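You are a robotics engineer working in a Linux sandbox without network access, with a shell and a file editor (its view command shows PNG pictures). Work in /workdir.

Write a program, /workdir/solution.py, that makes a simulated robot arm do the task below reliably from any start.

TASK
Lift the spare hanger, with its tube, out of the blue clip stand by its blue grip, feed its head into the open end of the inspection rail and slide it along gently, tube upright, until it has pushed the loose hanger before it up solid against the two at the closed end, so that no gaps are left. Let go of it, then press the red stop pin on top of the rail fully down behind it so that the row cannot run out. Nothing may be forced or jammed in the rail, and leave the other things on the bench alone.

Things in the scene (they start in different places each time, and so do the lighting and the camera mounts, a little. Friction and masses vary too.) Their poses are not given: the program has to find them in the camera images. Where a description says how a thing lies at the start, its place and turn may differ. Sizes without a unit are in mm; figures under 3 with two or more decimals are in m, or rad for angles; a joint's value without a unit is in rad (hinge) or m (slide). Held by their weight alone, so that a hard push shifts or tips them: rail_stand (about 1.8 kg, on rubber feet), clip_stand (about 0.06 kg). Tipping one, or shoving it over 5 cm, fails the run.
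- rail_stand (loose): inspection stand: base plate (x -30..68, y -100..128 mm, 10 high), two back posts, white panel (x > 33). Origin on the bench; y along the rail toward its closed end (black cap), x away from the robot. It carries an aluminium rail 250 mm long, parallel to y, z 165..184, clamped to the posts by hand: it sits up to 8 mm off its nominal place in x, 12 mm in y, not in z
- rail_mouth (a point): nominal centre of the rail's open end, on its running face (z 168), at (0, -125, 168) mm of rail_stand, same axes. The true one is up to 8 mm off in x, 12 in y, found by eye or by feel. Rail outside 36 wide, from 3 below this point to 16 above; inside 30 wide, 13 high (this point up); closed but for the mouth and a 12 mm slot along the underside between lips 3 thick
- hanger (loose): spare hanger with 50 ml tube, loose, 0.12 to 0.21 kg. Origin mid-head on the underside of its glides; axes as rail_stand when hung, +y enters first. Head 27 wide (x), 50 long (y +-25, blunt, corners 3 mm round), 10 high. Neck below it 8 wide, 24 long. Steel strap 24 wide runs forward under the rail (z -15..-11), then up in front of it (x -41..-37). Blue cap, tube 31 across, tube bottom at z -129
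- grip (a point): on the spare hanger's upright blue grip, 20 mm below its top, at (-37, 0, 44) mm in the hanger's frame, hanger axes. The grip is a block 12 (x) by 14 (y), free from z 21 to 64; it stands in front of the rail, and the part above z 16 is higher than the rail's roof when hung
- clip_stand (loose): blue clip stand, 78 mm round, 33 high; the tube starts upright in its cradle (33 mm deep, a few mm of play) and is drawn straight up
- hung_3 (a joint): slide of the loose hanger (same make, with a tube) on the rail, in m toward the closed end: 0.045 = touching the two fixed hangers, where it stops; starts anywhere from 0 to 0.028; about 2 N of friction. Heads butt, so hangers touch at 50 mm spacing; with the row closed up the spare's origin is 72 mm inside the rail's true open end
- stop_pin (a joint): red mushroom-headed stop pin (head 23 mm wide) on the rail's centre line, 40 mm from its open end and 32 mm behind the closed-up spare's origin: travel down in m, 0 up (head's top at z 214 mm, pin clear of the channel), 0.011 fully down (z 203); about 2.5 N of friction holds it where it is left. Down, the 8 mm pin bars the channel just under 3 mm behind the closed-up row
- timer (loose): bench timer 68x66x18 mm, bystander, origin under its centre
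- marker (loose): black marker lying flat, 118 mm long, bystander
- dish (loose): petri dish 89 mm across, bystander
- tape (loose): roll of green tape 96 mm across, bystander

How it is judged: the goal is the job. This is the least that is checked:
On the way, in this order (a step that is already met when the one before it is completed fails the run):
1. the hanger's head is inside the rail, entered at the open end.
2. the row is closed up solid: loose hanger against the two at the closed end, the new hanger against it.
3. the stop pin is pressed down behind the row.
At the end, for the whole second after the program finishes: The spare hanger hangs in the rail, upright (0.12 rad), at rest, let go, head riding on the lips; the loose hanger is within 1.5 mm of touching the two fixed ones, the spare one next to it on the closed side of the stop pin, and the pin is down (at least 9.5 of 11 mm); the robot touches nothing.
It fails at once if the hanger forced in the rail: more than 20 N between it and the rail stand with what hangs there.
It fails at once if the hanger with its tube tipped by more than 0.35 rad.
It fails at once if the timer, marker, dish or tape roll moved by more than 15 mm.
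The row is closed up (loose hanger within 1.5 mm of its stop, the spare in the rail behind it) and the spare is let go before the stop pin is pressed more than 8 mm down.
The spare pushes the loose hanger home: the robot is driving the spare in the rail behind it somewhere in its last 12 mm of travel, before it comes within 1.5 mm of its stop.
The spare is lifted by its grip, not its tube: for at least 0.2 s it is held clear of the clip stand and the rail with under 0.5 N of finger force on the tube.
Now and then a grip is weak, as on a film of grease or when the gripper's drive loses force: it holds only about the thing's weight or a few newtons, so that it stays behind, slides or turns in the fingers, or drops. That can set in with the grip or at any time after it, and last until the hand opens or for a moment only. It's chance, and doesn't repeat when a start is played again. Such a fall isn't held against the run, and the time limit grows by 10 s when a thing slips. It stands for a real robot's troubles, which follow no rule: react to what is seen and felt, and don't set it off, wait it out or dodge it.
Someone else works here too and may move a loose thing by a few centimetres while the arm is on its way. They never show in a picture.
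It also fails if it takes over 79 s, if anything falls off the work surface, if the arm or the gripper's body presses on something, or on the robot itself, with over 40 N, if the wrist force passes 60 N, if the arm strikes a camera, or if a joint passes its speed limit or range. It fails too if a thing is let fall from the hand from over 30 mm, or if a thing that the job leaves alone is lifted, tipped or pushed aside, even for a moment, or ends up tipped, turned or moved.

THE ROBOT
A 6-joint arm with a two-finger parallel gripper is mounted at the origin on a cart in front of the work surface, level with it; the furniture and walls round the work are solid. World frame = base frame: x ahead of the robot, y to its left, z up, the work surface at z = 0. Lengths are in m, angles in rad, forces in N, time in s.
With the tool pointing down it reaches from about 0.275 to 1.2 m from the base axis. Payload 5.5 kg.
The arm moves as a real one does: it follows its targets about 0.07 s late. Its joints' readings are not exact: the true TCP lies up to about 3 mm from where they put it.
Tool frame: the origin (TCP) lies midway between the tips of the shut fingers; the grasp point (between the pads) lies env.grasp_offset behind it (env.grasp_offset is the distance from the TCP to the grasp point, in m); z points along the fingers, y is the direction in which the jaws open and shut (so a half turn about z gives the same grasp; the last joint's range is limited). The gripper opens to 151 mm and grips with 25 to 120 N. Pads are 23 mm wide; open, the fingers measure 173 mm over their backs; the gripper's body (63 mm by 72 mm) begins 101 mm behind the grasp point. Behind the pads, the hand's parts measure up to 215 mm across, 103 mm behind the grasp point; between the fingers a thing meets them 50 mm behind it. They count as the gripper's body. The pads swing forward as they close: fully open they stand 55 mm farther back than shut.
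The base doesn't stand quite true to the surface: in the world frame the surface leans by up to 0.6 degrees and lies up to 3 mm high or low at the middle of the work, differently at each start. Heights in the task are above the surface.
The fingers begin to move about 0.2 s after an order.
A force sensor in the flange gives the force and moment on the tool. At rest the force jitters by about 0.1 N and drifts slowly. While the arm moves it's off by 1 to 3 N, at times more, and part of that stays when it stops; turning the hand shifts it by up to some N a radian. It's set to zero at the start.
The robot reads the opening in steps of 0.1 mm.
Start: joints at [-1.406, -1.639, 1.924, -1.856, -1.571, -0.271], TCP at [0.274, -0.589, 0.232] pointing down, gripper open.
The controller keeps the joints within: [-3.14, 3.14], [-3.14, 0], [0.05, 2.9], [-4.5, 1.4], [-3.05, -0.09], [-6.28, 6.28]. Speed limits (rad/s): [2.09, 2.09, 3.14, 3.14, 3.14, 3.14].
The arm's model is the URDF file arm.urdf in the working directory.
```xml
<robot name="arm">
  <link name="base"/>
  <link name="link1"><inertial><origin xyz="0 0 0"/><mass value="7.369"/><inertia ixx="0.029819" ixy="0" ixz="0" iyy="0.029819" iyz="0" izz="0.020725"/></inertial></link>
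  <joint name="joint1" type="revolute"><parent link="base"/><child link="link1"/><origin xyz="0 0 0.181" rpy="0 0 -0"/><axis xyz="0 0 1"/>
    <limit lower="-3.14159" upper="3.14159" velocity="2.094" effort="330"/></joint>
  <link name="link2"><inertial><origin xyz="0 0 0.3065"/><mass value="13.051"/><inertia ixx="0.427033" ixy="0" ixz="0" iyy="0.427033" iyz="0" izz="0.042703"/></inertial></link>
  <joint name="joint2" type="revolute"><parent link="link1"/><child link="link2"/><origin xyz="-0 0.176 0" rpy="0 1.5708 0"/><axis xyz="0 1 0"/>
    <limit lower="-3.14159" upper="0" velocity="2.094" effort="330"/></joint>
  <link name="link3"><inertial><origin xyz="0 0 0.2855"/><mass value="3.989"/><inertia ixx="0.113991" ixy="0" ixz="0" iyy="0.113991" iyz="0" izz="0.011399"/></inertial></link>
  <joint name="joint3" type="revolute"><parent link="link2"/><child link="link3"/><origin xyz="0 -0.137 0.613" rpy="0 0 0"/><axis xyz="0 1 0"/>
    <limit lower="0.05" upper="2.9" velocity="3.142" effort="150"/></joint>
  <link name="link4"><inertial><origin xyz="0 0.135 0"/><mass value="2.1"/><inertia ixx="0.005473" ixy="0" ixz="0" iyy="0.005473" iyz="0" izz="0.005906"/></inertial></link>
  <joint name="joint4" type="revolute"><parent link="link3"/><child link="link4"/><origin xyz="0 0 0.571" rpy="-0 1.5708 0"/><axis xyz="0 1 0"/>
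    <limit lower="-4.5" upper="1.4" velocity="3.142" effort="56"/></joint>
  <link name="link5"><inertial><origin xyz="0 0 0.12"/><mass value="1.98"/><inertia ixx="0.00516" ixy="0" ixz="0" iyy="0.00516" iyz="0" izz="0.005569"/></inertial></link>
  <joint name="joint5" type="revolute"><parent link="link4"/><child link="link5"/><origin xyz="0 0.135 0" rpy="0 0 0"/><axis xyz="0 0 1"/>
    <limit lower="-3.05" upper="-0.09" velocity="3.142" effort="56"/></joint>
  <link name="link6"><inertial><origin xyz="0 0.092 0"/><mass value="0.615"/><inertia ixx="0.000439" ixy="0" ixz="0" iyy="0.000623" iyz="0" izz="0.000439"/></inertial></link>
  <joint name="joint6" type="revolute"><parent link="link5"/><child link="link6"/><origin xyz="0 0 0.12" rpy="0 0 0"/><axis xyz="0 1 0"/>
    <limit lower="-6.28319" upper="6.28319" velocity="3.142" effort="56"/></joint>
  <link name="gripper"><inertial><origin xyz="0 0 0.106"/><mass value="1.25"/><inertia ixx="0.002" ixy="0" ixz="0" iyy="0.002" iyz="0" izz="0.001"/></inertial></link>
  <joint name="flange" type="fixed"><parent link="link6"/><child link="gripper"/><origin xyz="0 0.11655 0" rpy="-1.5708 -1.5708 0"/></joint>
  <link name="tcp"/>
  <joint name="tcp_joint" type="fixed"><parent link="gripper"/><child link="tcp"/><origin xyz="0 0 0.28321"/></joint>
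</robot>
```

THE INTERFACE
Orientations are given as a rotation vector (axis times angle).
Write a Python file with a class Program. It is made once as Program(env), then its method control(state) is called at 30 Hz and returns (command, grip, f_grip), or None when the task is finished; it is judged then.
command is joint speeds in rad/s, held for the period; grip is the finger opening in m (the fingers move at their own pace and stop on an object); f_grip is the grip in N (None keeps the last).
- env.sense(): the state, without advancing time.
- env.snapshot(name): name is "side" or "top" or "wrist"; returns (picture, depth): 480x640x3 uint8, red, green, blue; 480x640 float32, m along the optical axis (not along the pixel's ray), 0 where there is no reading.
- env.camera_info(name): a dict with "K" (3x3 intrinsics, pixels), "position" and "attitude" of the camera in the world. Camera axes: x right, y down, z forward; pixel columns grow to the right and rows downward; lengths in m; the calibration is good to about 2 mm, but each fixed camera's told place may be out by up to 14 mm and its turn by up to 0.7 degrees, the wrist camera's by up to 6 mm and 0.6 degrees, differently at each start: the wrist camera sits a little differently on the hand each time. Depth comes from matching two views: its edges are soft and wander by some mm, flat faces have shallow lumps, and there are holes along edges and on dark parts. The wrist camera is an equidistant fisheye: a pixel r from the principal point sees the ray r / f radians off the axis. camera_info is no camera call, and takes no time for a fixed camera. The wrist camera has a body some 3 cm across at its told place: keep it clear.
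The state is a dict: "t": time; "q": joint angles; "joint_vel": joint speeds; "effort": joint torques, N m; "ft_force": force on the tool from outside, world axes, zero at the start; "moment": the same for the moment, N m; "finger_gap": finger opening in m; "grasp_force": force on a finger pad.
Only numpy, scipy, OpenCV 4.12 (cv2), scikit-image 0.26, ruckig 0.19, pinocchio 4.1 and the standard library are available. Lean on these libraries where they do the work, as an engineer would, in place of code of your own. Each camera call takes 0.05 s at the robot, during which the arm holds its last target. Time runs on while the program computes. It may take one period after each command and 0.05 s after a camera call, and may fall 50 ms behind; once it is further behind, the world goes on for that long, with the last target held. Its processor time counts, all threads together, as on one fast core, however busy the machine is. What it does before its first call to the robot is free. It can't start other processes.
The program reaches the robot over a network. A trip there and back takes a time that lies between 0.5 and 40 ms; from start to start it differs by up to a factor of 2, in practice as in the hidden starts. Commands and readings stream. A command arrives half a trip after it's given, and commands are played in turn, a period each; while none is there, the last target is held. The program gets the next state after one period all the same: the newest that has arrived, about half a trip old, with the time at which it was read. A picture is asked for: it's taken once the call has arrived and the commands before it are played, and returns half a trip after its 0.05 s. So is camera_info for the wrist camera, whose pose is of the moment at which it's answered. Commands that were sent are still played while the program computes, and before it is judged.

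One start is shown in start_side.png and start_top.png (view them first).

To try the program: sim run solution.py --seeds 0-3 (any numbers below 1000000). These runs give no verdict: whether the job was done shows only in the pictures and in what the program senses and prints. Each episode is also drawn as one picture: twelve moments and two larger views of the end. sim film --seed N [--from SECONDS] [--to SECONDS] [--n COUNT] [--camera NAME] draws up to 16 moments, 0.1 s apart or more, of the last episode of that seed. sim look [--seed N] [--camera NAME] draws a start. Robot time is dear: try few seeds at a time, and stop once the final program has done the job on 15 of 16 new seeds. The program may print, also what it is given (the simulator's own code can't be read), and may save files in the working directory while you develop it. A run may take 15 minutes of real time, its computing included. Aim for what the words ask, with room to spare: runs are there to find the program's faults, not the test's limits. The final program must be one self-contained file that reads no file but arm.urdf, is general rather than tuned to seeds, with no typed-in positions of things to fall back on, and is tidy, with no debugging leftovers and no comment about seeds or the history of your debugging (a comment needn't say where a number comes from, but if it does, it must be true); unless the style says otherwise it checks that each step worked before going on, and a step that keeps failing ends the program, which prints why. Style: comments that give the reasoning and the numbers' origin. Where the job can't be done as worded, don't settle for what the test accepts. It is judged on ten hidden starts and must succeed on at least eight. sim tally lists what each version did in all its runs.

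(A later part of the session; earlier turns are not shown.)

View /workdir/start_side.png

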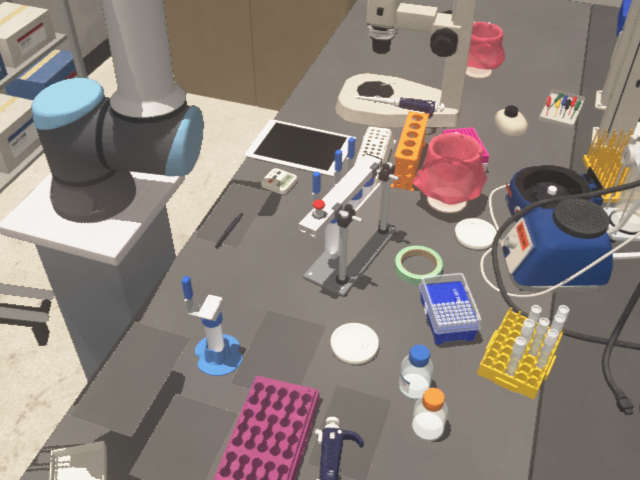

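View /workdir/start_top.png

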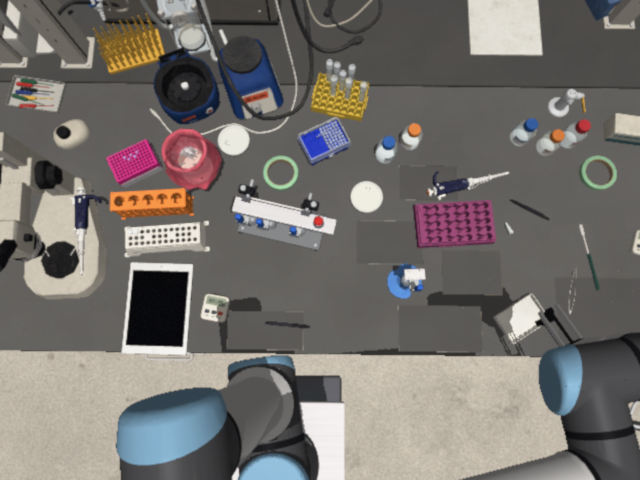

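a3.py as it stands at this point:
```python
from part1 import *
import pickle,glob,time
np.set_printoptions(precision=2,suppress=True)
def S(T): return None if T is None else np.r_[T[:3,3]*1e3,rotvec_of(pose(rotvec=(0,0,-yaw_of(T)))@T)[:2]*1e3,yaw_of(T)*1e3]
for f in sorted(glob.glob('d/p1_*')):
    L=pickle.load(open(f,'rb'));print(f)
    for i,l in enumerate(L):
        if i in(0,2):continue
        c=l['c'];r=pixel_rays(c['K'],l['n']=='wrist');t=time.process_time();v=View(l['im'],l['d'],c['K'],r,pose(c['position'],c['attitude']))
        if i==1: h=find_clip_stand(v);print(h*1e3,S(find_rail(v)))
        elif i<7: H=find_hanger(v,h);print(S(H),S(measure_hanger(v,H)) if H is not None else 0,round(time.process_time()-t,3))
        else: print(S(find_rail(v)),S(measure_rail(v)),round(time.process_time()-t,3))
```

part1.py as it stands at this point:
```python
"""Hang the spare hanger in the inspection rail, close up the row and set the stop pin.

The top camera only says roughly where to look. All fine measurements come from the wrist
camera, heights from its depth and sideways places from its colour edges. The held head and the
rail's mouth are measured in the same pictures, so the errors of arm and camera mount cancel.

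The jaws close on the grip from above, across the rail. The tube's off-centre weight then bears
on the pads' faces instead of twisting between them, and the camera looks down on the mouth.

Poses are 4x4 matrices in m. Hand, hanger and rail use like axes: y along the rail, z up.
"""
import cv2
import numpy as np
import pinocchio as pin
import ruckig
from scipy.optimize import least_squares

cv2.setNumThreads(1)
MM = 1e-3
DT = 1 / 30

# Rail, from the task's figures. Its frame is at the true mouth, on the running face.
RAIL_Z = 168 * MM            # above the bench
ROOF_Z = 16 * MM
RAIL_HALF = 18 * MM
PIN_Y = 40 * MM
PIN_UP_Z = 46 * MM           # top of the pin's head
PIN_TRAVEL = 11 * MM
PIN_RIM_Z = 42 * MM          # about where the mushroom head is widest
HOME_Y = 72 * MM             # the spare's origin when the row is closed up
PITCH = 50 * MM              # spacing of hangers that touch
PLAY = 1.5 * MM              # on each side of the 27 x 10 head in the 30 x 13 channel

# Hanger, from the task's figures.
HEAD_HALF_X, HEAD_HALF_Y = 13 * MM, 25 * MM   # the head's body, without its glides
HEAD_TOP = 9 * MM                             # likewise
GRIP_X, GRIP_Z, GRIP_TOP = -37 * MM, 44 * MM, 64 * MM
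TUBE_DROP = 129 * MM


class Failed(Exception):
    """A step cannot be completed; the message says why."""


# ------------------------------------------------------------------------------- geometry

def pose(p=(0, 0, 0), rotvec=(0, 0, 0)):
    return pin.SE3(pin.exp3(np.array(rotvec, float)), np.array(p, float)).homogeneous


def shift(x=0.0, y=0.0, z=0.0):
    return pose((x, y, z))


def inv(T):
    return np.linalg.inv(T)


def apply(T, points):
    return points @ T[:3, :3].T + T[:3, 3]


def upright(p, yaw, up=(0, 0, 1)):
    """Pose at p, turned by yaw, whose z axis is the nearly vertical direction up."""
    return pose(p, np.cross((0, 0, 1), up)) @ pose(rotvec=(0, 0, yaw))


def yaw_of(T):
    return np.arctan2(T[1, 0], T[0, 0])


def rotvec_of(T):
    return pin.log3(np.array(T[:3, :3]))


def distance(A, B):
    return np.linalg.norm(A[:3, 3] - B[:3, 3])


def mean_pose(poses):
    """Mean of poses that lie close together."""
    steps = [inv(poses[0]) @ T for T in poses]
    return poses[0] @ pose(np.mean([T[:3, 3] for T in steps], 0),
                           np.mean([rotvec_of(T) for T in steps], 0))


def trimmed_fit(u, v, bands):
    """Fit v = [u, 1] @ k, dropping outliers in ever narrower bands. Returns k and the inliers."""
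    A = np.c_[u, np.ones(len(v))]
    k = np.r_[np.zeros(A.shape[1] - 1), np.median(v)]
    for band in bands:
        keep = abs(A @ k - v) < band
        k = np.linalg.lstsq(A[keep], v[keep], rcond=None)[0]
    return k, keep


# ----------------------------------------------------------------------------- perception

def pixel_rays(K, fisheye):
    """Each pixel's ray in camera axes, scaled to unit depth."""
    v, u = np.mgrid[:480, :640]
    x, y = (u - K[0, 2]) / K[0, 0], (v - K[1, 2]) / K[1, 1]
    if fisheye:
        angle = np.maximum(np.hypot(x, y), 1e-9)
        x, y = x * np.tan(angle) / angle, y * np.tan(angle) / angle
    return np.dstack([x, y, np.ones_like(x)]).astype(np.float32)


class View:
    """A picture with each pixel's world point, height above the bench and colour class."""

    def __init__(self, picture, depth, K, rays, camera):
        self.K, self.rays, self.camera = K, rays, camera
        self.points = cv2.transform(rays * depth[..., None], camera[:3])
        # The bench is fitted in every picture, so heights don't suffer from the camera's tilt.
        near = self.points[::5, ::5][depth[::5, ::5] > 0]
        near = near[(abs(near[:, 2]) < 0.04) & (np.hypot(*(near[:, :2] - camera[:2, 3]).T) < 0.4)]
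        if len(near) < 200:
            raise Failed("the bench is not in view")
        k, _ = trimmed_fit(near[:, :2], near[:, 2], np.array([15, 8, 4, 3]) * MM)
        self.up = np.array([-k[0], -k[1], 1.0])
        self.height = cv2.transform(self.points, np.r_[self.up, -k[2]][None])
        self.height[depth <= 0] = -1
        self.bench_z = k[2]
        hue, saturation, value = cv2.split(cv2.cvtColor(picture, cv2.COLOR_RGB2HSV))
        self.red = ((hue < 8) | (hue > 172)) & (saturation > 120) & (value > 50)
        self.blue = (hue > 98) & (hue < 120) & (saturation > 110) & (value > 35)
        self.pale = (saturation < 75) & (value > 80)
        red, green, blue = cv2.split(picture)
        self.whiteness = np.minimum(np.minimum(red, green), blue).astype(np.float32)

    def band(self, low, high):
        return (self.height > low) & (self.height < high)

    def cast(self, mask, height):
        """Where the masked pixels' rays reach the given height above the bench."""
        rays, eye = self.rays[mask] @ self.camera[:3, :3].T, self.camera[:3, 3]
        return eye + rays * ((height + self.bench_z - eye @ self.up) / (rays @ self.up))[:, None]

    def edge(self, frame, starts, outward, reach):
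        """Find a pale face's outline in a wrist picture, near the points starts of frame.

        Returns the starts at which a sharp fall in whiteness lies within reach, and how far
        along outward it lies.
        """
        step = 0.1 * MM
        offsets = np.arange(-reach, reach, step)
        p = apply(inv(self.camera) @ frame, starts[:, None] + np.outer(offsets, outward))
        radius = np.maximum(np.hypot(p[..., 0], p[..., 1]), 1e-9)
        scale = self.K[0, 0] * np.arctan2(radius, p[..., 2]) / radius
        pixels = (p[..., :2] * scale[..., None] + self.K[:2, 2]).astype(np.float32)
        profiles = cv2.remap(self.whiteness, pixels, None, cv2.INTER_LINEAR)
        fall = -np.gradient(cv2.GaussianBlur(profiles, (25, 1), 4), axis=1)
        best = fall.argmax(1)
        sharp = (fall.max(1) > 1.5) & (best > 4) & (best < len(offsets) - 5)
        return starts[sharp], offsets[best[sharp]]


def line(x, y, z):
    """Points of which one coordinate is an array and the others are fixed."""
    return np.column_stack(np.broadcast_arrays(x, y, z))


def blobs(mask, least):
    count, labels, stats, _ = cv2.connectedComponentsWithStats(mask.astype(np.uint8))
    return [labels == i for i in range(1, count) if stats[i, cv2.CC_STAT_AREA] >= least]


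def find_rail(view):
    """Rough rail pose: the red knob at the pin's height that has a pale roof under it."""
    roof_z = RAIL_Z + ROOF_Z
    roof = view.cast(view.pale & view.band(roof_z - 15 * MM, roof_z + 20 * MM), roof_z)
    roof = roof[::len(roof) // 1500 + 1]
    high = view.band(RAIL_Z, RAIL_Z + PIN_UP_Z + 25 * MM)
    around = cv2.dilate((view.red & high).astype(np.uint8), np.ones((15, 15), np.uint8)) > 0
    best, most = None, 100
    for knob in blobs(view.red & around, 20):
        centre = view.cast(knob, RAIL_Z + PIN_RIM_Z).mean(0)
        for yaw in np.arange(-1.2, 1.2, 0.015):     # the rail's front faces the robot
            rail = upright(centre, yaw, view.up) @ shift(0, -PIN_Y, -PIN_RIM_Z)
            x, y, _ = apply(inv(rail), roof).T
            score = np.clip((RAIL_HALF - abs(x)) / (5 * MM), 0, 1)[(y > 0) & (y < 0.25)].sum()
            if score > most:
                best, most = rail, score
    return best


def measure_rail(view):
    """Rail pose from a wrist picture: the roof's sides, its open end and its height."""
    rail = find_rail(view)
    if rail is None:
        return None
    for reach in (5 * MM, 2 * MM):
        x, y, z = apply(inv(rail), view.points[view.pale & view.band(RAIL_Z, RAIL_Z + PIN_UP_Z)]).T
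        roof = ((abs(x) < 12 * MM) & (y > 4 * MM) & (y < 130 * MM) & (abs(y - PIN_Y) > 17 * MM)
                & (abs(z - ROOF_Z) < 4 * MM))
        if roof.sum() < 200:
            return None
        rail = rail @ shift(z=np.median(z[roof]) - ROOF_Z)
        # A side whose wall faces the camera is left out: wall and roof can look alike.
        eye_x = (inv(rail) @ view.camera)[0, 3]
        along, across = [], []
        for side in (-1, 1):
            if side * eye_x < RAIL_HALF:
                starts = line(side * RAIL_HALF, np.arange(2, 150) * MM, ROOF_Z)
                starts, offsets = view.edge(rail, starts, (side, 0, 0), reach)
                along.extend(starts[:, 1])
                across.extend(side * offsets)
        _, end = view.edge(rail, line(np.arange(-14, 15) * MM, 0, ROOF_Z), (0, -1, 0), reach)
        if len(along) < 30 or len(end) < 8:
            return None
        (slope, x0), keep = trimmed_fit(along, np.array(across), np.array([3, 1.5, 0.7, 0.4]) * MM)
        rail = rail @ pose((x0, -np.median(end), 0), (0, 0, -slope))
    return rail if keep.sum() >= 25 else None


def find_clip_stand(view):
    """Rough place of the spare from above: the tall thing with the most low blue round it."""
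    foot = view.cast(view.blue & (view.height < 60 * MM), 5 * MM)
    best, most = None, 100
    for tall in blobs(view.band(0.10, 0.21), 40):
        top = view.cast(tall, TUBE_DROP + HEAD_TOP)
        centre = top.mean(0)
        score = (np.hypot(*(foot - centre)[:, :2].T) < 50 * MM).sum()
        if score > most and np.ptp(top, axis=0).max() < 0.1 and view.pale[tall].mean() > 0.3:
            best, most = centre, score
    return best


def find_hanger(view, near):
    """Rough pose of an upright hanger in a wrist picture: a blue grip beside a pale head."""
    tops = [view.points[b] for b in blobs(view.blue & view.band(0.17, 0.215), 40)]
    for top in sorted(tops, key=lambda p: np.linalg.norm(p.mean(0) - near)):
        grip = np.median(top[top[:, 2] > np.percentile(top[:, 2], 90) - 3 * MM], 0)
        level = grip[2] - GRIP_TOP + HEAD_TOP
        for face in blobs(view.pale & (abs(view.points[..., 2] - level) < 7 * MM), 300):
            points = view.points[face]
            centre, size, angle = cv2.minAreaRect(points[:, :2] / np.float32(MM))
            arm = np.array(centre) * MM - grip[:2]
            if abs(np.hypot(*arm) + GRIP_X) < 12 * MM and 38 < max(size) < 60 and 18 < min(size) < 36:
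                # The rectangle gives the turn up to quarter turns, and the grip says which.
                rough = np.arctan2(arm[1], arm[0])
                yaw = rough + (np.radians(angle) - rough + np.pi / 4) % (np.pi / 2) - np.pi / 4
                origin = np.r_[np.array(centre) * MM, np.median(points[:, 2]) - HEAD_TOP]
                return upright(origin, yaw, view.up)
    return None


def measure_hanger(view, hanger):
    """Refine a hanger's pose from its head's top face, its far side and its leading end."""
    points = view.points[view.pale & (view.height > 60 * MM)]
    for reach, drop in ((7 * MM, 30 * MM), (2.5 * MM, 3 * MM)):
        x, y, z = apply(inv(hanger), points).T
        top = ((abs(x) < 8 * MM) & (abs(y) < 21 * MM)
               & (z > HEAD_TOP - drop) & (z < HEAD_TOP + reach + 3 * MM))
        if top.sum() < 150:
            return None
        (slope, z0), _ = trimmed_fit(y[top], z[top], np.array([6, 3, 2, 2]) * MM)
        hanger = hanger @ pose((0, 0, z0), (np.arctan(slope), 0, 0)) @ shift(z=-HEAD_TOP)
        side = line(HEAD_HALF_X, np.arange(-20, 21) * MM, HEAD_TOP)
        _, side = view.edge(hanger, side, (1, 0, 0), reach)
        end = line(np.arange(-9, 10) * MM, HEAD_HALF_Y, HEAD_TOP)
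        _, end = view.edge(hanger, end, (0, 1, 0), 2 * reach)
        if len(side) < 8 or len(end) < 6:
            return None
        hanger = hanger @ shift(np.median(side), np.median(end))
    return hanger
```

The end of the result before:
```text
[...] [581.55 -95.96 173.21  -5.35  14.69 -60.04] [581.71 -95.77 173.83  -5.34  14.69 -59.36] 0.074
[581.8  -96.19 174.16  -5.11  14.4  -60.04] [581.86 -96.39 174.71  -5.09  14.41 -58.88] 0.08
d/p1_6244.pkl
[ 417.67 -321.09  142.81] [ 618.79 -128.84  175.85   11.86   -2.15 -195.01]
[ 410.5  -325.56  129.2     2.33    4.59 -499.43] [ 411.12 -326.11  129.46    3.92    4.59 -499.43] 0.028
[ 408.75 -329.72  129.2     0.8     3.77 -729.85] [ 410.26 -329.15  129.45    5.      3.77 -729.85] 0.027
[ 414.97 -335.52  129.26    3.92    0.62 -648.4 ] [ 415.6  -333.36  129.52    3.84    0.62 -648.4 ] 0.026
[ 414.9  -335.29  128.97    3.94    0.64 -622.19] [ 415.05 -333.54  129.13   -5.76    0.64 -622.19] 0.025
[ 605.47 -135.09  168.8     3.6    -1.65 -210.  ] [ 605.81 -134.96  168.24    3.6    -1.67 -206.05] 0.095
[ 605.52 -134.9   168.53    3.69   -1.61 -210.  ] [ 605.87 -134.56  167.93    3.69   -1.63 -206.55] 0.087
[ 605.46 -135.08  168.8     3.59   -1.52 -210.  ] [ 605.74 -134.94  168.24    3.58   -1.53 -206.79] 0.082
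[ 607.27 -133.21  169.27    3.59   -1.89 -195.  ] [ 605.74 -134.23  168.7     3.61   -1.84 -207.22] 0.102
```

```bash
cd /workdir; python3 - <<'E'
s=open('part1.py').read()
s=s[:s.index('def find_hanger')]+'''def find_hanger(view, near):
    """Rough pose of an upright hanger in a wrist picture: a blue grip beside a pale head."""
    tops = [view.points[b] for b in blobs(view.blue & view.band(0.17, 0.215), 40)]
    for top in sorted(tops, key=lambda p: np.linalg.norm(p.mean(0) - near)):
        grip = np.median(top[top[:, 2] > np.percentile(top[:, 2], 90) - 3 * MM], 0)
        level = grip[2] - GRIP_TOP + HEAD_TOP
        for face in blobs(view.pale & (abs(view.points[..., 2] - level) < 7 * MM), 300):
            points = view.points[face]
            centre, size, _ = cv2.minAreaRect(points[:, :2] / np.float32(MM))
            arm = np.array(centre) * MM - grip[:2]
            if abs(np.hypot(*arm) + GRIP_X) < 12 * MM and 38 < max(size) < 60 and 18 < min(size) < 36:
                origin = np.r_[np.array(centre) * MM, np.median(points[:, 2]) - HEAD_TOP]
                return upright(origin, np.arctan2(arm[1], arm[0]), view.up)
    return None


def measure_hanger(view, hanger, held):
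    """Refine a hanger's pose from its head's top face, its far side and its leading end.

    A held hanger is square to the jaws, so its yaw is kept; it may have slid down between them.
    """
    points = view.points[view.pale & (view.height > 60 * MM)]
    for drop in (40 * MM, 4 * MM):
        x, y, z = apply(inv(hanger), points).T
        top = ((abs(x) < 8 * MM) & (abs(y) < 21 * MM)
               & (z > HEAD_TOP - drop) & (z < HEAD_TOP + 10 * MM))
        if top.sum() < 150:
            return None
        (slope, z0), _ = trimmed_fit(y[top], z[top], np.array([6, 3, 2, 2]) * MM)
        hanger = hanger @ pose((0, 0, z0), (np.arctan(slope), 0, 0)) @ shift(z=-HEAD_TOP)
        # Depth places the end first, so that a shadow's edge on the head isn't taken for it.
        x, y, z = apply(inv(hanger), points).T
        top = (abs(x) < 8 * MM) & (abs(y) < 45 * MM) & (abs(z - HEAD_TOP) < 2 * MM)
        hanger = hanger @ shift(y=np.percentile(y[top], 95) + 3 * MM - HEAD_HALF_Y)
    for reach in (4 * MM, 2 * MM):
        starts = line(HEAD_HALF_X, np.arange(-21, 22) * MM, HEAD_TOP)
        starts, side = view.edge(hanger, starts[21:] if held else starts, (1, 0, 0), reach)
        _, end = view.edge(hanger, line(np.arange(-9, 10) * MM, HEAD_HALF_Y, HEAD_TOP),
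                           (0, 1, 0), reach)
        if len(side) < 8:
            return None
        slope, x0 = 0.0, np.median(side)
        if not held:
            (slope, x0), _ = trimmed_fit(starts[:, 1], side, np.array([4, 2, 1]) * MM)
        hanger = hanger @ pose((x0, np.median(end) if len(end) > 5 else 0, 0), (0, 0, -slope))
    return hanger
'''
open('part1.py','w').write(s)
E
OMP_NUM_THREADS=1 python3 a3.py | grep -v '^\[ *[56]'
cat > part2.py <<'E'


# ------------------------------------------------------------------------------------ arm

class Arm:
    """Moves of the hand, as generators that yield one period's joint speeds at a time."""

    # The hand frame lies at the TCP: x along the jaws' travel, y toward the camera, z up the tool.
    TOOL_TO_HAND = np.array([[0, 1, 0, 0], [1, 0, 0, 0], [0, 0, -1, 0], [0, 0, 0, 1.0]])

    def __init__(self, state):
        self.model = pin.buildModelFromUrdf("arm.urdf")
        self.data = self.model.createData()
        self.tcp = self.model.getFrameId("tcp")
        self.state = state
        self.q = np.array(state["q"])       # the joints' target: the sum of the speeds sent
        self.opening = state["finger_gap"]

    def hand_at(self, q):
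        pin.framesForwardKinematics(self.model, self.data, np.asarray(q))
        return self.data.oMf[self.tcp].homogeneous @ self.TOOL_TO_HAND

    @property
    def hand(self):
        return self.hand_at(self.state["q"])

    @property
    def target(self):
        return self.hand_at(self.q)

    @property
    def force(self):
        return np.asarray(self.state["ft_force"])

    def step(self, goal):
        """Joint speeds that bring the target to a nearby goal in one period."""
        q = self.q.copy()
        for _ in range(3):
            T = self.hand_at(q)
            error = np.r_[goal[:3, 3] - T[:3, 3], rotvec_of(goal @ inv(T))]
            J = pin.computeFrameJacobian(self.model, self.data, q, self.tcp, pin.LOCAL_WORLD_ALIGNED)
            q += np.linalg.solve(J, error)
        speeds = (q - self.q) / DT
        speeds /= max(1.0, np.max(abs(speeds) / (0.8 * self.model.velocityLimit)))
        self.q = self.q + speeds * DT
        return speeds

    def wait(self, seconds):
        for _ in range(round(seconds / DT)):
            yield np.zeros(6)

    def move(self, goal, speed=0.3, acceleration=0.8, settle=0.2):
        """Straight, jerk-limited move. A radian of turn counts as 0.2 m of travel."""
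        start = self.target
        travel, turn = goal[:3, 3] - start[:3, 3], rotvec_of(inv(start) @ goal)
        length = max(np.linalg.norm(travel), 0.2 * np.linalg.norm(turn), 1e-6)
        limits, path = ruckig.InputParameter(1), ruckig.Trajectory(1)
        limits.target_position, limits.max_velocity = [length], [speed]
        limits.max_acceleration, limits.max_jerk = [acceleration], [8 * acceleration]
        ruckig.Ruckig(1).calculate(limits, path)
        for t in np.arange(DT, path.duration + DT, DT):
            share = path.at_time(min(t, path.duration))[0][0] / length
            yield self.step(pose(share * travel) @ start @ pose(rotvec=share * turn))
        yield from self.wait(settle)

    def jaws(self, opening):
        """Order an opening and wait until the fingers have started (0.2 s) and stopped again."""
        self.opening = opening
        yield from self.wait(0.3)
        for _ in range(20):
            before = self.state["finger_gap"]
            yield from self.wait(0.1)
            if abs(self.state["finger_gap"] - before) < 0.15 * MM:
                break

    def force_at_rest(self, samples=6):
        total = np.zeros(3)
        for _ in range(samples):
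            yield np.zeros(6)
            total += self.force
        return total / samples
E
cat > part3.py <<'E'

GRIP_FORCE = 60.0
HOLD = shift(GRIP_X, 0, GRIP_Z - 18 * MM)

class Program:
    def __init__(self, env):
        self.env = env
        self.arm = Arm(env.sense())
        self.cameras = {name: env.camera_info(name) for name in ("top", "wrist")}
        self.rays = {name: pixel_rays(c["K"], name == "wrist") for name, c in self.cameras.items()}
        wrist = self.cameras["wrist"]
        self.mount = inv(self.arm.hand) @ pose(wrist["position"], wrist["attitude"])
        self.job = self.run()

    def control(self, state):
        self.arm.state = state
        try:
            return next(self.job), self.arm.opening, GRIP_FORCE
        except StopIteration:
            return None
        except Failed as reason:
            print(f"Stopped: {reason}.")
            return None

    def look(self, name="wrist"):
        picture, depth = self.env.snapshot(name)
        self.arm.state = self.env.sense()
        info = self.cameras[name]
        camera = self.arm.hand @ self.mount if name == "wrist" else pose(info["position"], info["attitude"])
        return View(picture, depth, info["K"], self.rays[name], camera)

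    def see_rail(self):
        for _ in range(3):
            rail = measure_rail(self.look())
            if rail is not None:
                return rail
        raise Failed("the wrist camera cannot find the rail's open end")

    def calibrate(self, rail):
        arm = self.arm
        hands, sights = [], []
        for x, y, z, yaw in ((0, 0, 100, -1.4), (0, 0, 100, 1.2), (0, 10, 100, 0), (0, -60, 100, 0)):
            yield from arm.move(upright(apply(rail, np.array([x, y, z]) * MM), yaw_of(rail) + yaw))
            rail = self.see_rail()
            hands.append(arm.hand)
            sights.append(inv(arm.hand) @ rail)

        def scatter(k):
            rails = [H @ pose((*k[:2], 0), k[2:]) @ S for H, S in zip(hands, sights)]
            errors = [inv(mean_pose(rails)) @ R for R in rails]
            return np.ravel([np.r_[E[:3, 3], rotvec_of(E) * (0.3, 0.3, 0.05)] for E in errors]) / MM
        fit = least_squares(scatter, np.zeros(5), x_scale=MM)
        fix = pose((*fit.x[:2], 0), fit.x[2:])
        print('cal', fit.x*1e3, '\n', fit.fun.reshape(-1,6))
        self.mount = fix @ self.mount
        return hands[-1] @ fix @ sights[-1]

    def run(self):
        arm = self.arm
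        top = self.look("top")
        rail, spare = find_rail(top), find_clip_stand(top)
        arm.opening = 0.07
        yield from arm.move(shift(z=.04)@arm.target, settle=0)
        rail = yield from self.calibrate(rail)
        print('rail',S(rail))
        yield from arm.move(upright(spare + (-.02, -.03, .13), 0))
        arm.opening = 0.04
        v=self.look(); H = measure_hanger(v, find_hanger(v, spare), False); print(S(H))
        H=upright(H[:3,3],yaw_of(H),v.up)
        yield from arm.move(H@shift(GRIP_X,-.015,.08))
        Hs=[measure_hanger(self.look(), H, False) for i in range(3)]
        for H in Hs: print(S(H))
        H=mean_pose(Hs);H=upright(H[:3,3],yaw_of(H),v.up)
        yield from arm.move(H@shift(GRIP_X,0,.07),settle=0)
        yield from arm.move(H@HOLD)
        print('F',(yield from arm.force_at_rest()))
        yield from arm.jaws(0)
        print('F',(yield from arm.force_at_rest()),arm.state['finger_gap'],arm.state['grasp_force'])
        def inhand():
            o=[]
            for i in range(3):
                o.append(inv(arm.hand)@measure_hanger(self.look(), arm.hand@inv(HOLD), True)); print(' in',round(arm.state['t'],2),S(o[-1]))
            return mean_pose(o)
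        inhand()
        yield from arm.move(shift(z=.055)@arm.target,.1,.4)
        print('F',(yield from arm.force_at_rest()))
        G=inhand()
        yield from arm.move(rail@shift(0,-.08,.02)@inv(G),.2,.4)
        rail=self.see_rail(); print('rail',S(rail))
        yield from arm.move(rail@shift(0,-.035,PLAY)@inv(G),.1,.4)
        rail=self.see_rail(); print('rail',S(rail))
        G=inhand()
        yield from arm.move(rail@shift(0,-.03,PLAY)@inv(G),.1,.4)
        f0=yield from arm.force_at_rest()
        y=-.03;k=0
        while y<.076:
            y+=DT*(.006 if y<-.02 or y>.068 else .02)
            yield arm.step(rail@shift(0,y,PLAY)@inv(G))
            f=(arm.force-f0)@rail[:3,:3];k+=1
            if k%5==0 or y>.071 or np.linalg.norm(f)>5: print(round(y*1e3,1),f)
            if np.linalg.norm(f)>7: break
        for i in range(8):
            yield np.zeros(6); print(S(inv(rail)@arm.hand@G),(arm.force-f0)@rail[:3,:3])
        self.look()
        if y<.06: return
        yield from arm.move(rail@shift(0,y-.001,.0005)@inv(G))
        yield from arm.jaws(.024)
        yield from arm.move(shift(z=.06)@arm.target)
        self.look()
        arm.opening=0
        yield from arm.move(rail@shift(0,PIN_Y,.086))
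        self.look()
        yield from arm.move(rail@shift(0,PIN_Y,.055))
        f0=yield from arm.force_at_rest()
        z=.055
        while z>.027:
            z-=DT*.008
            yield arm.step(rail@shift(0,PIN_Y,z))
            f=(arm.force-f0)@rail[:3,:3];k+=1
            if k%4==0 or f[2]>4: print(round(z*1e3,1),f)
            if f[2]>7: break
        for i in range(5):
            yield np.zeros(6); print(S(inv(rail)@arm.hand),(arm.force-f0)@rail[:3,:3])
        yield from arm.move(rail@shift(0,PIN_Y,.086))
        yield from arm.move(rail@shift(0,0,.086))
        self.look()
E
cat > dbg.py <<'E'

import pickle, os
np.set_printoptions(precision=2,suppress=True,linewidth=150)
def S(T): return None if T is None else np.r_[T[:3,3]*1e3,rotvec_of(pose(rotvec=(0,0,-yaw_of(T)))@T)[:2]*1e3,yaw_of(T)*1e3]
class Tap:
    def __init__(s,env,p): s.e=env; s.p=p; s.grasp_offset=env.grasp_offset
    def sense(s): return s.e.sense()
    def camera_info(s,n): return s.e.camera_info(n)
    def snapshot(s,n):
        im,d=s.e.snapshot(n); p=s.p
        pickle.dump(dict(n=n,im=im,d=d,c=p.cameras[n],mount=p.mount,hand=p.arm.hand_at(s.e.sense()['q']),t=s.e.sense()['t']),p.f); p.f.flush()
        return im,d
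_P=Program
class Program(_P):
    def __init__(s,env):
        super().__init__(Tap(env,s)); n='d/r_%06d.pkl'%(s.cameras['top']['position'][0]*1e6); print('log',n); s.f=open(n,'wb')
    def control(s,st):
        pickle.dump(dict(n='st',st=st,hand=s.arm.hand_at(st['q'])),s.f); s.f.flush()
        return super().control(st)
E
cat part1.py part2.py part3.py dbg.py > t.py; sim run t.py --seeds 2,4
```

```text
d/p1_5749.pkl
[ 429.23 -256.    132.14] [ 572.08 -154.59  160.6    -0.65   10.82  -75.  ]
seed 2: ran (36.68 s, 0.32 s of it while the program computed)
  peaks (forces smoothed over 0.04 s; joint_speed as a share of its limit): {'wrist_N': 12.78, 'joint_speed': 0.48}
  printed:
    log d/r_312839.pkl
    cal [-0.33  4.74  1.58  2.1   6.99] 
     [[-0.01  0.11  0.02 -0.06  0.01  0.05]
     [-0.13  0.02  0.04 -0.04 -0.04 -0.05]
     [ 0.13 -0.18  0.04  0.   -0.08 -0.07]
     [ 0.01  0.04 -0.09  0.09  0.11  0.07]]
    rail [ 606.38 -129.79  168.46    5.34    0.68 -197.81]
    [ 414.95 -328.44  129.44   25.12    1.3  -623.56]
    [ 414.91 -328.48  128.94   12.76    3.25 -631.62]
    [ 414.94 -328.38  129.07   15.68    3.24 -629.44]
    [ 414.98 -328.34  129.03   18.44    3.23 -628.13]
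    F [-1.71  1.98  0.27]
    F [-1.83  2.68  5.87] 0.009682 60.54453458636999
     in 14.09 [ 36.6    0.78 -26.83   5.08   0.     0.01]
     in 14.14 [ 36.6    0.62 -26.79  -2.4   -0.    -0.  ]
     in 14.2 [ 36.6    0.72 -26.77   3.5   -0.     0.  ]
    F [-1.77  2.29 -1.99]
     in 15.59 [ 36.55   0.65 -26.81   3.85   0.    -0.01]
     in 15.65 [ 36.55   0.6  -26.78  -0.06   0.     0.  ]
     in 15.7 [ 36.5    0.8  -26.77  12.17   0.    -0.  ]
    rail [ 605.92 -129.69  168.1     4.82    0.88 -198.41]
    rail [ 606.13 -129.48  168.01    5.2     0.34 -198.51]
     in 18.78 [ 36.6    0.62 -26.95   1.25  -0.    -0.01]
     in 18.83 [ 36.5    0.72 -26.82   3.85  -0.    -0.01]
     in 18.89 [ 36.5    0.74 -26.85   7.41   0.     0.  ]
    -29.0 [-0.13 -0.17 -0.21]
    -28.0 [0.09 0.14 0.  ]
    -27.0 [-0.08 -0.02 -0.42]
    -26.0 [-0.34 -0.3  -0.33]
    -25.0 [-0.2  -0.23 -0.65]
    -24.0 [ 0.07 -0.03 -0.65]
    -23.0 [-0.16 -0.61 -0.45]
    -22.0 [-0.01  0.37 -0.1 ]
    -21.0 [-0.27  0.   -0.25]
    -20.0 [-0.34 -0.03  0.09]
    -17.1 [-0.12 -0.14 -0.05]
    -13.8 [-0.09 -0.33  0.47]
    -10.5 [ 0.39 -0.76  0.09]
    -7.1 [ 0.3  -1.16  0.27]
    -3.8 [-0.27  0.07  0.12]
    -0.5 [ 0.06 -0.26  0.06]
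    2.9 [-0.07 -0.72 -0.22]
    6.2 [ 0.11 -0.6  -0.31]
    9.5 [-0.27 -0.07  0.02]
    12.9 [-0.26 -0.23  0.52]
    16.2 [ 0.01 -0.55  0.32]
    19.5 [-0.24  0.31  0.18]
    22.9 [-0.55 -0.56  0.49]
    26.2 [-0.24 -0.38  0.31]
    29.5 [ 0.15 -0.44  0.76]
    32.9 [-0.4  -0.02  0.1 ]
    36.2 [ 0.52 -0.3   0.38]
    39.5 [ 0.02 -0.39  0.13]
    42.9 [-0.18 -2.35 -0.08]
    46.2 [ 0.14 -2.5   0.09]
    49.5 [-0.02 -2.24  0.46]
    52.9 [ 0.1  -1.79 -0.45]
    56.2 [ 0.4  -1.71 -0.61]
    59.5 [-0.25 -2.07 -0.56]
    62.9 [ 0.   -2.05  0.67]
    66.2 [ 0.29 -2.25  0.46]
    68.6 [ 0.63 -1.55 -0.23]
    69.6 [ 0.77 -1.73  0.24]
    70.6 [ 0.73 -2.14  0.23]
    71.0 [ 0.6  -2.17  0.04]
    71.2 [ 0.41 -2.07 -0.08]
    71.4 [ 0.12 -2.04 -0.01]
    71.6 [ 0.49 -1.97 -0.1 ]
    71.8 [ 0.31 -2.27 -0.2 ]
    72.0 [ 0.24 -2.09 -0.13]
    72.2 [ 0.41 -2.24 -0.3 ]
    72.4 [ 0.12 -2.27 -0.18]
    72.6 [ 0.45 -2.26 -0.22]
    72.8 [ 0.34 -2.48 -0.26]
    73.0 [-0.09 -3.52  0.41]
    73.2 [-0.28 -4.31  0.65]
    73.4 [-0.57 -4.93  0.64]
    73.6 [-0.67 -5.62  0.93]
    73.8 [-1.21 -6.55  0.83]
    74.0 [-0.79 -7.02  1.09]
    [-0.09 73.2   1.45 -1.    0.26 -0.29] [-1.26 -7.71  1.5 ]
    [-0.09 73.29  1.46 -1.11  0.25 -0.32] [-1.47 -7.96  1.85]
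    [-0.09 73.31  1.47 -1.18  0.25 -0.33] [-1.64 -8.22  1.73]
    [-0.09 73.31  1.47 -1.2   0.25 -0.34] [-1.42 -8.1   1.87]
    [-0.09 73.31  1.47 -1.21  0.26 -0.35] [-1.53 -8.12  1.74]
    [-0.09 73.3   1.47 -1.21  0.26 -0.36] [-1.74 -8.14  1.61]
    [-0.09 73.3   1.47 -1.21  0.26 -0.37] [-1.71 -8.01  1.65]
    [-0.09 73.3   1.47 -1.2   0.26 -0.37] [-1.39 -8.2   1.57]
    53.9 [-0.14 -0.15  0.14]
    52.9 [ 0.31 -0.32  0.09]
    51.8 [ 0.2  -0.37  0.27]
    50.7 [0.38 0.02 0.26]
    49.7 [0.35 0.25 0.07]
    48.6 [ 0.29  0.26 -0.03]
    47.5 [ 0.39  0.22 -0.13]
    46.5 [-0.13  0.55 -0.04]
    45.4 [-0.7   0.36  2.48]
    44.3 [-0.86  0.51  2.15]
    43.3 [-0.45  0.56  2.34]
    42.2 [-0.92  0.34  2.26]
    41.1 [-1.04 -0.02  2.64]
    40.1 [-0.92  0.06  2.62]
    39.0 [-1.11  0.58  2.48]
    37.9 [-1.11  0.4   2.46]
    36.9 [-0.77  0.24  2.79]
    35.8 [-0.75 -0.09  2.52]
    34.7 [-0.89 -0.08  2.38]
    34.2 [-1.27  0.03  6.61]
    33.9 [-2.53  0.33  9.13]
    [ 0.36 39.91 34.83 -0.25 -0.92  0.02] [-3.52  0.46 11.49]
    [ 0.44 39.89 34.79 -0.32 -1.12  0.03] [-4.41  0.76 12.56]
    [ 0.47 39.88 34.8  -0.35 -1.22  0.03] [-4.7   0.78 12.46]
    [ 0.47 39.89 34.81 -0.35 -1.25  0.04] [-4.43  0.63 12.33]
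    [ 0.47 39.89 34.81 -0.36 -1.26  0.04] [-4.26  0.95 12.  ]
seed 4: ran (34.46 s)
  peaks (forces smoothed over 0.04 s; joint_speed as a share of its limit): {'wrist_N': 10.78, 'joint_speed': 0.48}
  printed:
    log d/r_334168.pkl
    cal [ 0.97  0.45  4.65 -5.43 -3.4 ] 
     [[-0.01 -0.02 -0.02  0.01  0.03  0.03]
     [ 0.02 -0.02 -0.03 -0.02  0.    0.06]
     [-0.    0.15 -0.04  0.07 -0.06 -0.07]
     [-0.01 -0.12  0.09 -0.05  0.03 -0.02]]
    rail [ 581.91 -157.11  166.32   -4.52    7.15  -71.01]
    [ 448.6  -256.94  129.47    9.61    7.3   367.74]
    [ 448.46 -257.12  129.78   -4.44    8.11  369.39]
    [ 448.47 -257.15  129.77   -8.4     8.11  368.6 ]
    [ 448.48 -257.15  129.72   -5.66    8.11  369.33]
    F [5.8  3.73 0.31]
    F [5.04 3.54 5.23] 0.009682 60.54367428878322
     in 13.07 [ 36.75   0.76 -26.5   -5.03  -0.    -0.  ]
     in 13.12 [ 36.75   0.65 -26.47  -9.3    0.     0.  ]
     in 13.18 [ 36.8    0.8  -26.72   6.96   0.    -0.  ]
    F [ 5.7   3.63 -1.99]
     in 14.57 [ 36.7    0.55 -26.69   1.4    0.     0.  ]
     in 14.62 [ 36.7    0.51 -26.65  -3.06  -0.    -0.  ]
     in 14.68 [ 36.7    0.64 -26.73   6.78   0.    -0.  ]
    rail [ 581.81 -156.76  166.25   -4.47    7.21  -73.4 ]
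    rail [ 582.02 -156.72  166.21   -4.42    7.18  -71.2 ]
     in 17.41 [ 36.7    0.67 -26.55  -3.14  -0.    -0.01]
     in 17.46 [ 36.75   0.53 -26.69  -4.86   0.    -0.01]
     in 17.51 [ 36.7    0.63 -26.58  -1.97  -0.     0.  ]
    -29.0 [ 0.26 -0.34  0.02]
    -28.0 [-0.06 -0.31 -0.2 ]
    -27.0 [-0.04 -0.3  -0.13]
    -26.0 [-0.12 -0.49  0.13]
    -25.0 [-0.03 -0.4  -0.59]
    -24.0 [ 0.   -0.04 -0.41]
    -23.0 [-0.34 -0.14 -0.11]
    -22.0 [ 0.14  0.12 -0.24]
    -21.0 [-0.2   0.04 -0.3 ]
    -20.0 [-0.07  0.49 -0.03]
    -17.1 [ 0.04  0.23 -0.52]
    -13.8 [0.09 0.03 0.14]
    -10.5 [ 0.64  0.55 -0.18]
    -7.1 [ 0.   -0.14 -0.02]
    -3.8 [-0.08 -0.21 -0.3 ]
    -0.5 [-0.52 -0.32 -0.41]
    2.9 [-0.63 -0.02  0.02]
    6.2 [-0.52  0.07  0.11]
    9.5 [ 0.08 -0.04 -0.04]
    12.9 [-0.36  0.03 -0.08]
    16.2 [-0.12  0.22  0.24]
    19.5 [-0.14 -0.23  0.29]
    22.9 [ 0.23  0.17 -0.22]
    26.2 [ 0.35  0.22 -0.64]
    29.5 [ 0.12  0.5  -0.48]
    32.9 [ 0.4  -0.1  -0.54]
    36.2 [-0.24 -1.32 -0.1 ]
    39.5 [ 0.49 -2.13 -0.85]
    42.9 [ 0.06 -1.68 -0.09]
    46.2 [-0.02 -1.75  0.12]
    49.5 [ 0.04 -1.92 -0.18]
    52.9 [-0.06 -1.86 -0.82]
    56.2 [-0.03 -2.08 -0.53]
    59.5 [-0.29 -1.63 -0.29]
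    62.9 [ 0.17 -1.72 -0.3 ]
    66.2 [ 0.18 -1.87  0.02]
    68.6 [ 0.07 -1.23 -0.44]
    69.6 [ 0.27 -1.31 -0.46]
    70.6 [ 0.52 -1.36 -0.14]
    71.0 [ 0.32 -1.54 -0.42]
    71.2 [ 0.1  -1.64 -0.46]
    71.4 [ 0.08 -1.72 -0.59]
    71.6 [ 0.15 -1.64 -0.55]
    71.8 [ 0.08 -1.65 -0.46]
    72.0 [-0.07 -1.72 -0.26]
    72.2 [ 0.02 -1.72 -0.23]
    72.4 [ 0.41 -1.75 -0.34]
    72.6 [ 0.11 -2.43  0.12]
    72.8 [-0.55 -2.85  0.32]
    73.0 [-0.38 -3.68  0.36]
    73.2 [-0.5  -4.06  0.54]
    73.4 [-0.92 -5.06  0.59]
    73.6 [-1.39 -5.61  0.63]
    73.8 [-1.39 -6.45  0.75]
    74.0 [-1.59 -7.25  0.65]
    [-0.09 73.12  1.54 -1.23  0.23 -0.35] [-1.85 -7.99  1.32]
    [-0.09 73.18  1.57 -1.34  0.22 -0.37] [-1.93 -8.09  1.33]
    [-0.09 73.19  1.58 -1.4   0.22 -0.39] [-1.88 -8.42  1.06]
    [-0.09 73.2   1.58 -1.41  0.23 -0.4 ] [-1.83 -8.39  1.19]
    [-0.09 73.2   1.58 -1.42  0.23 -0.4 ] [-1.82 -8.3   0.91]
    [-0.09 73.19  1.58 -1.42  0.23 -0.42] [-1.81 -8.31  1.16]
    [-0.09 73.18  1.58 -1.42  0.23 -0.42] [-1.92 -8.32  1.1 ]
    [-0.09 73.18  1.58 -1.42  0.23 -0.43] [-1.8  -8.2   1.11]
    53.9 [-0.05 -0.06 -0.16]
    52.9 [-0.06 -0.39 -0.34]
    51.8 [-0.18 -0.56 -0.44]
    50.7 [-0.53 -0.67  2.22]
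    49.7 [-0.54 -0.3   1.98]
    48.6 [-0.51 -0.14  2.08]
    47.5 [-0.63  0.17  1.73]
    46.5 [-0.4   0.18  1.52]
    45.4 [-0.64  0.32  2.18]
    44.3 [-0.45  0.48  2.15]
    43.3 [-0.43  0.28  1.96]
    42.2 [-0.87 -0.13  1.75]
    41.1 [-0.64 -0.16  2.11]
    40.1 [-0.79 -0.33  4.04]
    39.8 [-1.88 -0.15  7.62]
    [ 0.29 39.88 40.53 -0.33 -0.74  0.01] [-2.41  0.42  9.75]
    [ 0.35 39.85 40.5  -0.4  -0.9   0.02] [-3.27  0.68 10.41]
    [ 0.37 39.85 40.52 -0.43 -0.97  0.02] [-3.26  0.77 10.47]
    [ 0.38 39.85 40.53 -0.44 -1.    0.03] [-3.31  0.76  9.95]
    [ 0.37 39.85 40.53 -0.45 -1.01  0.03] [-3.14  0.63  9.97]
seed 2 drawn, picture: /workdir/pics/film_6_2.png
seed 4 drawn, picture: /workdir/pics/film_6_4.png
2 run
Traceback (most recent call last):
  File "/workdir/a3.py", line 11, in <module>
    elif i<7: H=find_hanger(v,h);print(S(H),S(measure_hanger(v,H)) if H is not None else 0,round(time.process_time()-t,3))
                                              ~~~~~~~~~~~~~~^^^^^
TypeError: measure_hanger() missing 1 required positional argument: 'held'
```

View /workdir/pics/film_6_4.png

```bash
cd /workdir; cat > lg.py <<'E'
import pickle,numpy as np,cv2
def load(f):
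    o=[];f=open(f,'rb')
    while 1:
        try:o.append(pickle.load(f))
        except Exception:break
    return [l for l in o if l['n']!='st'],[l for l in o if l['n']=='st']
E
python3 -c "
from lg import *
rows=[]
for f in ['312839','334168']:
    L,_=load(f'd/r_{f}.pkl'); a=[L[i]['im'][...,::-1] for i in (7,13,-5,-4,-3,-1)]
    rows+=[np.hstack(a[:3]),np.hstack(a[3:])]
cv2.imwrite('m.png',np.vstack(rows[:3]))
"
```

View /workdir/m.png

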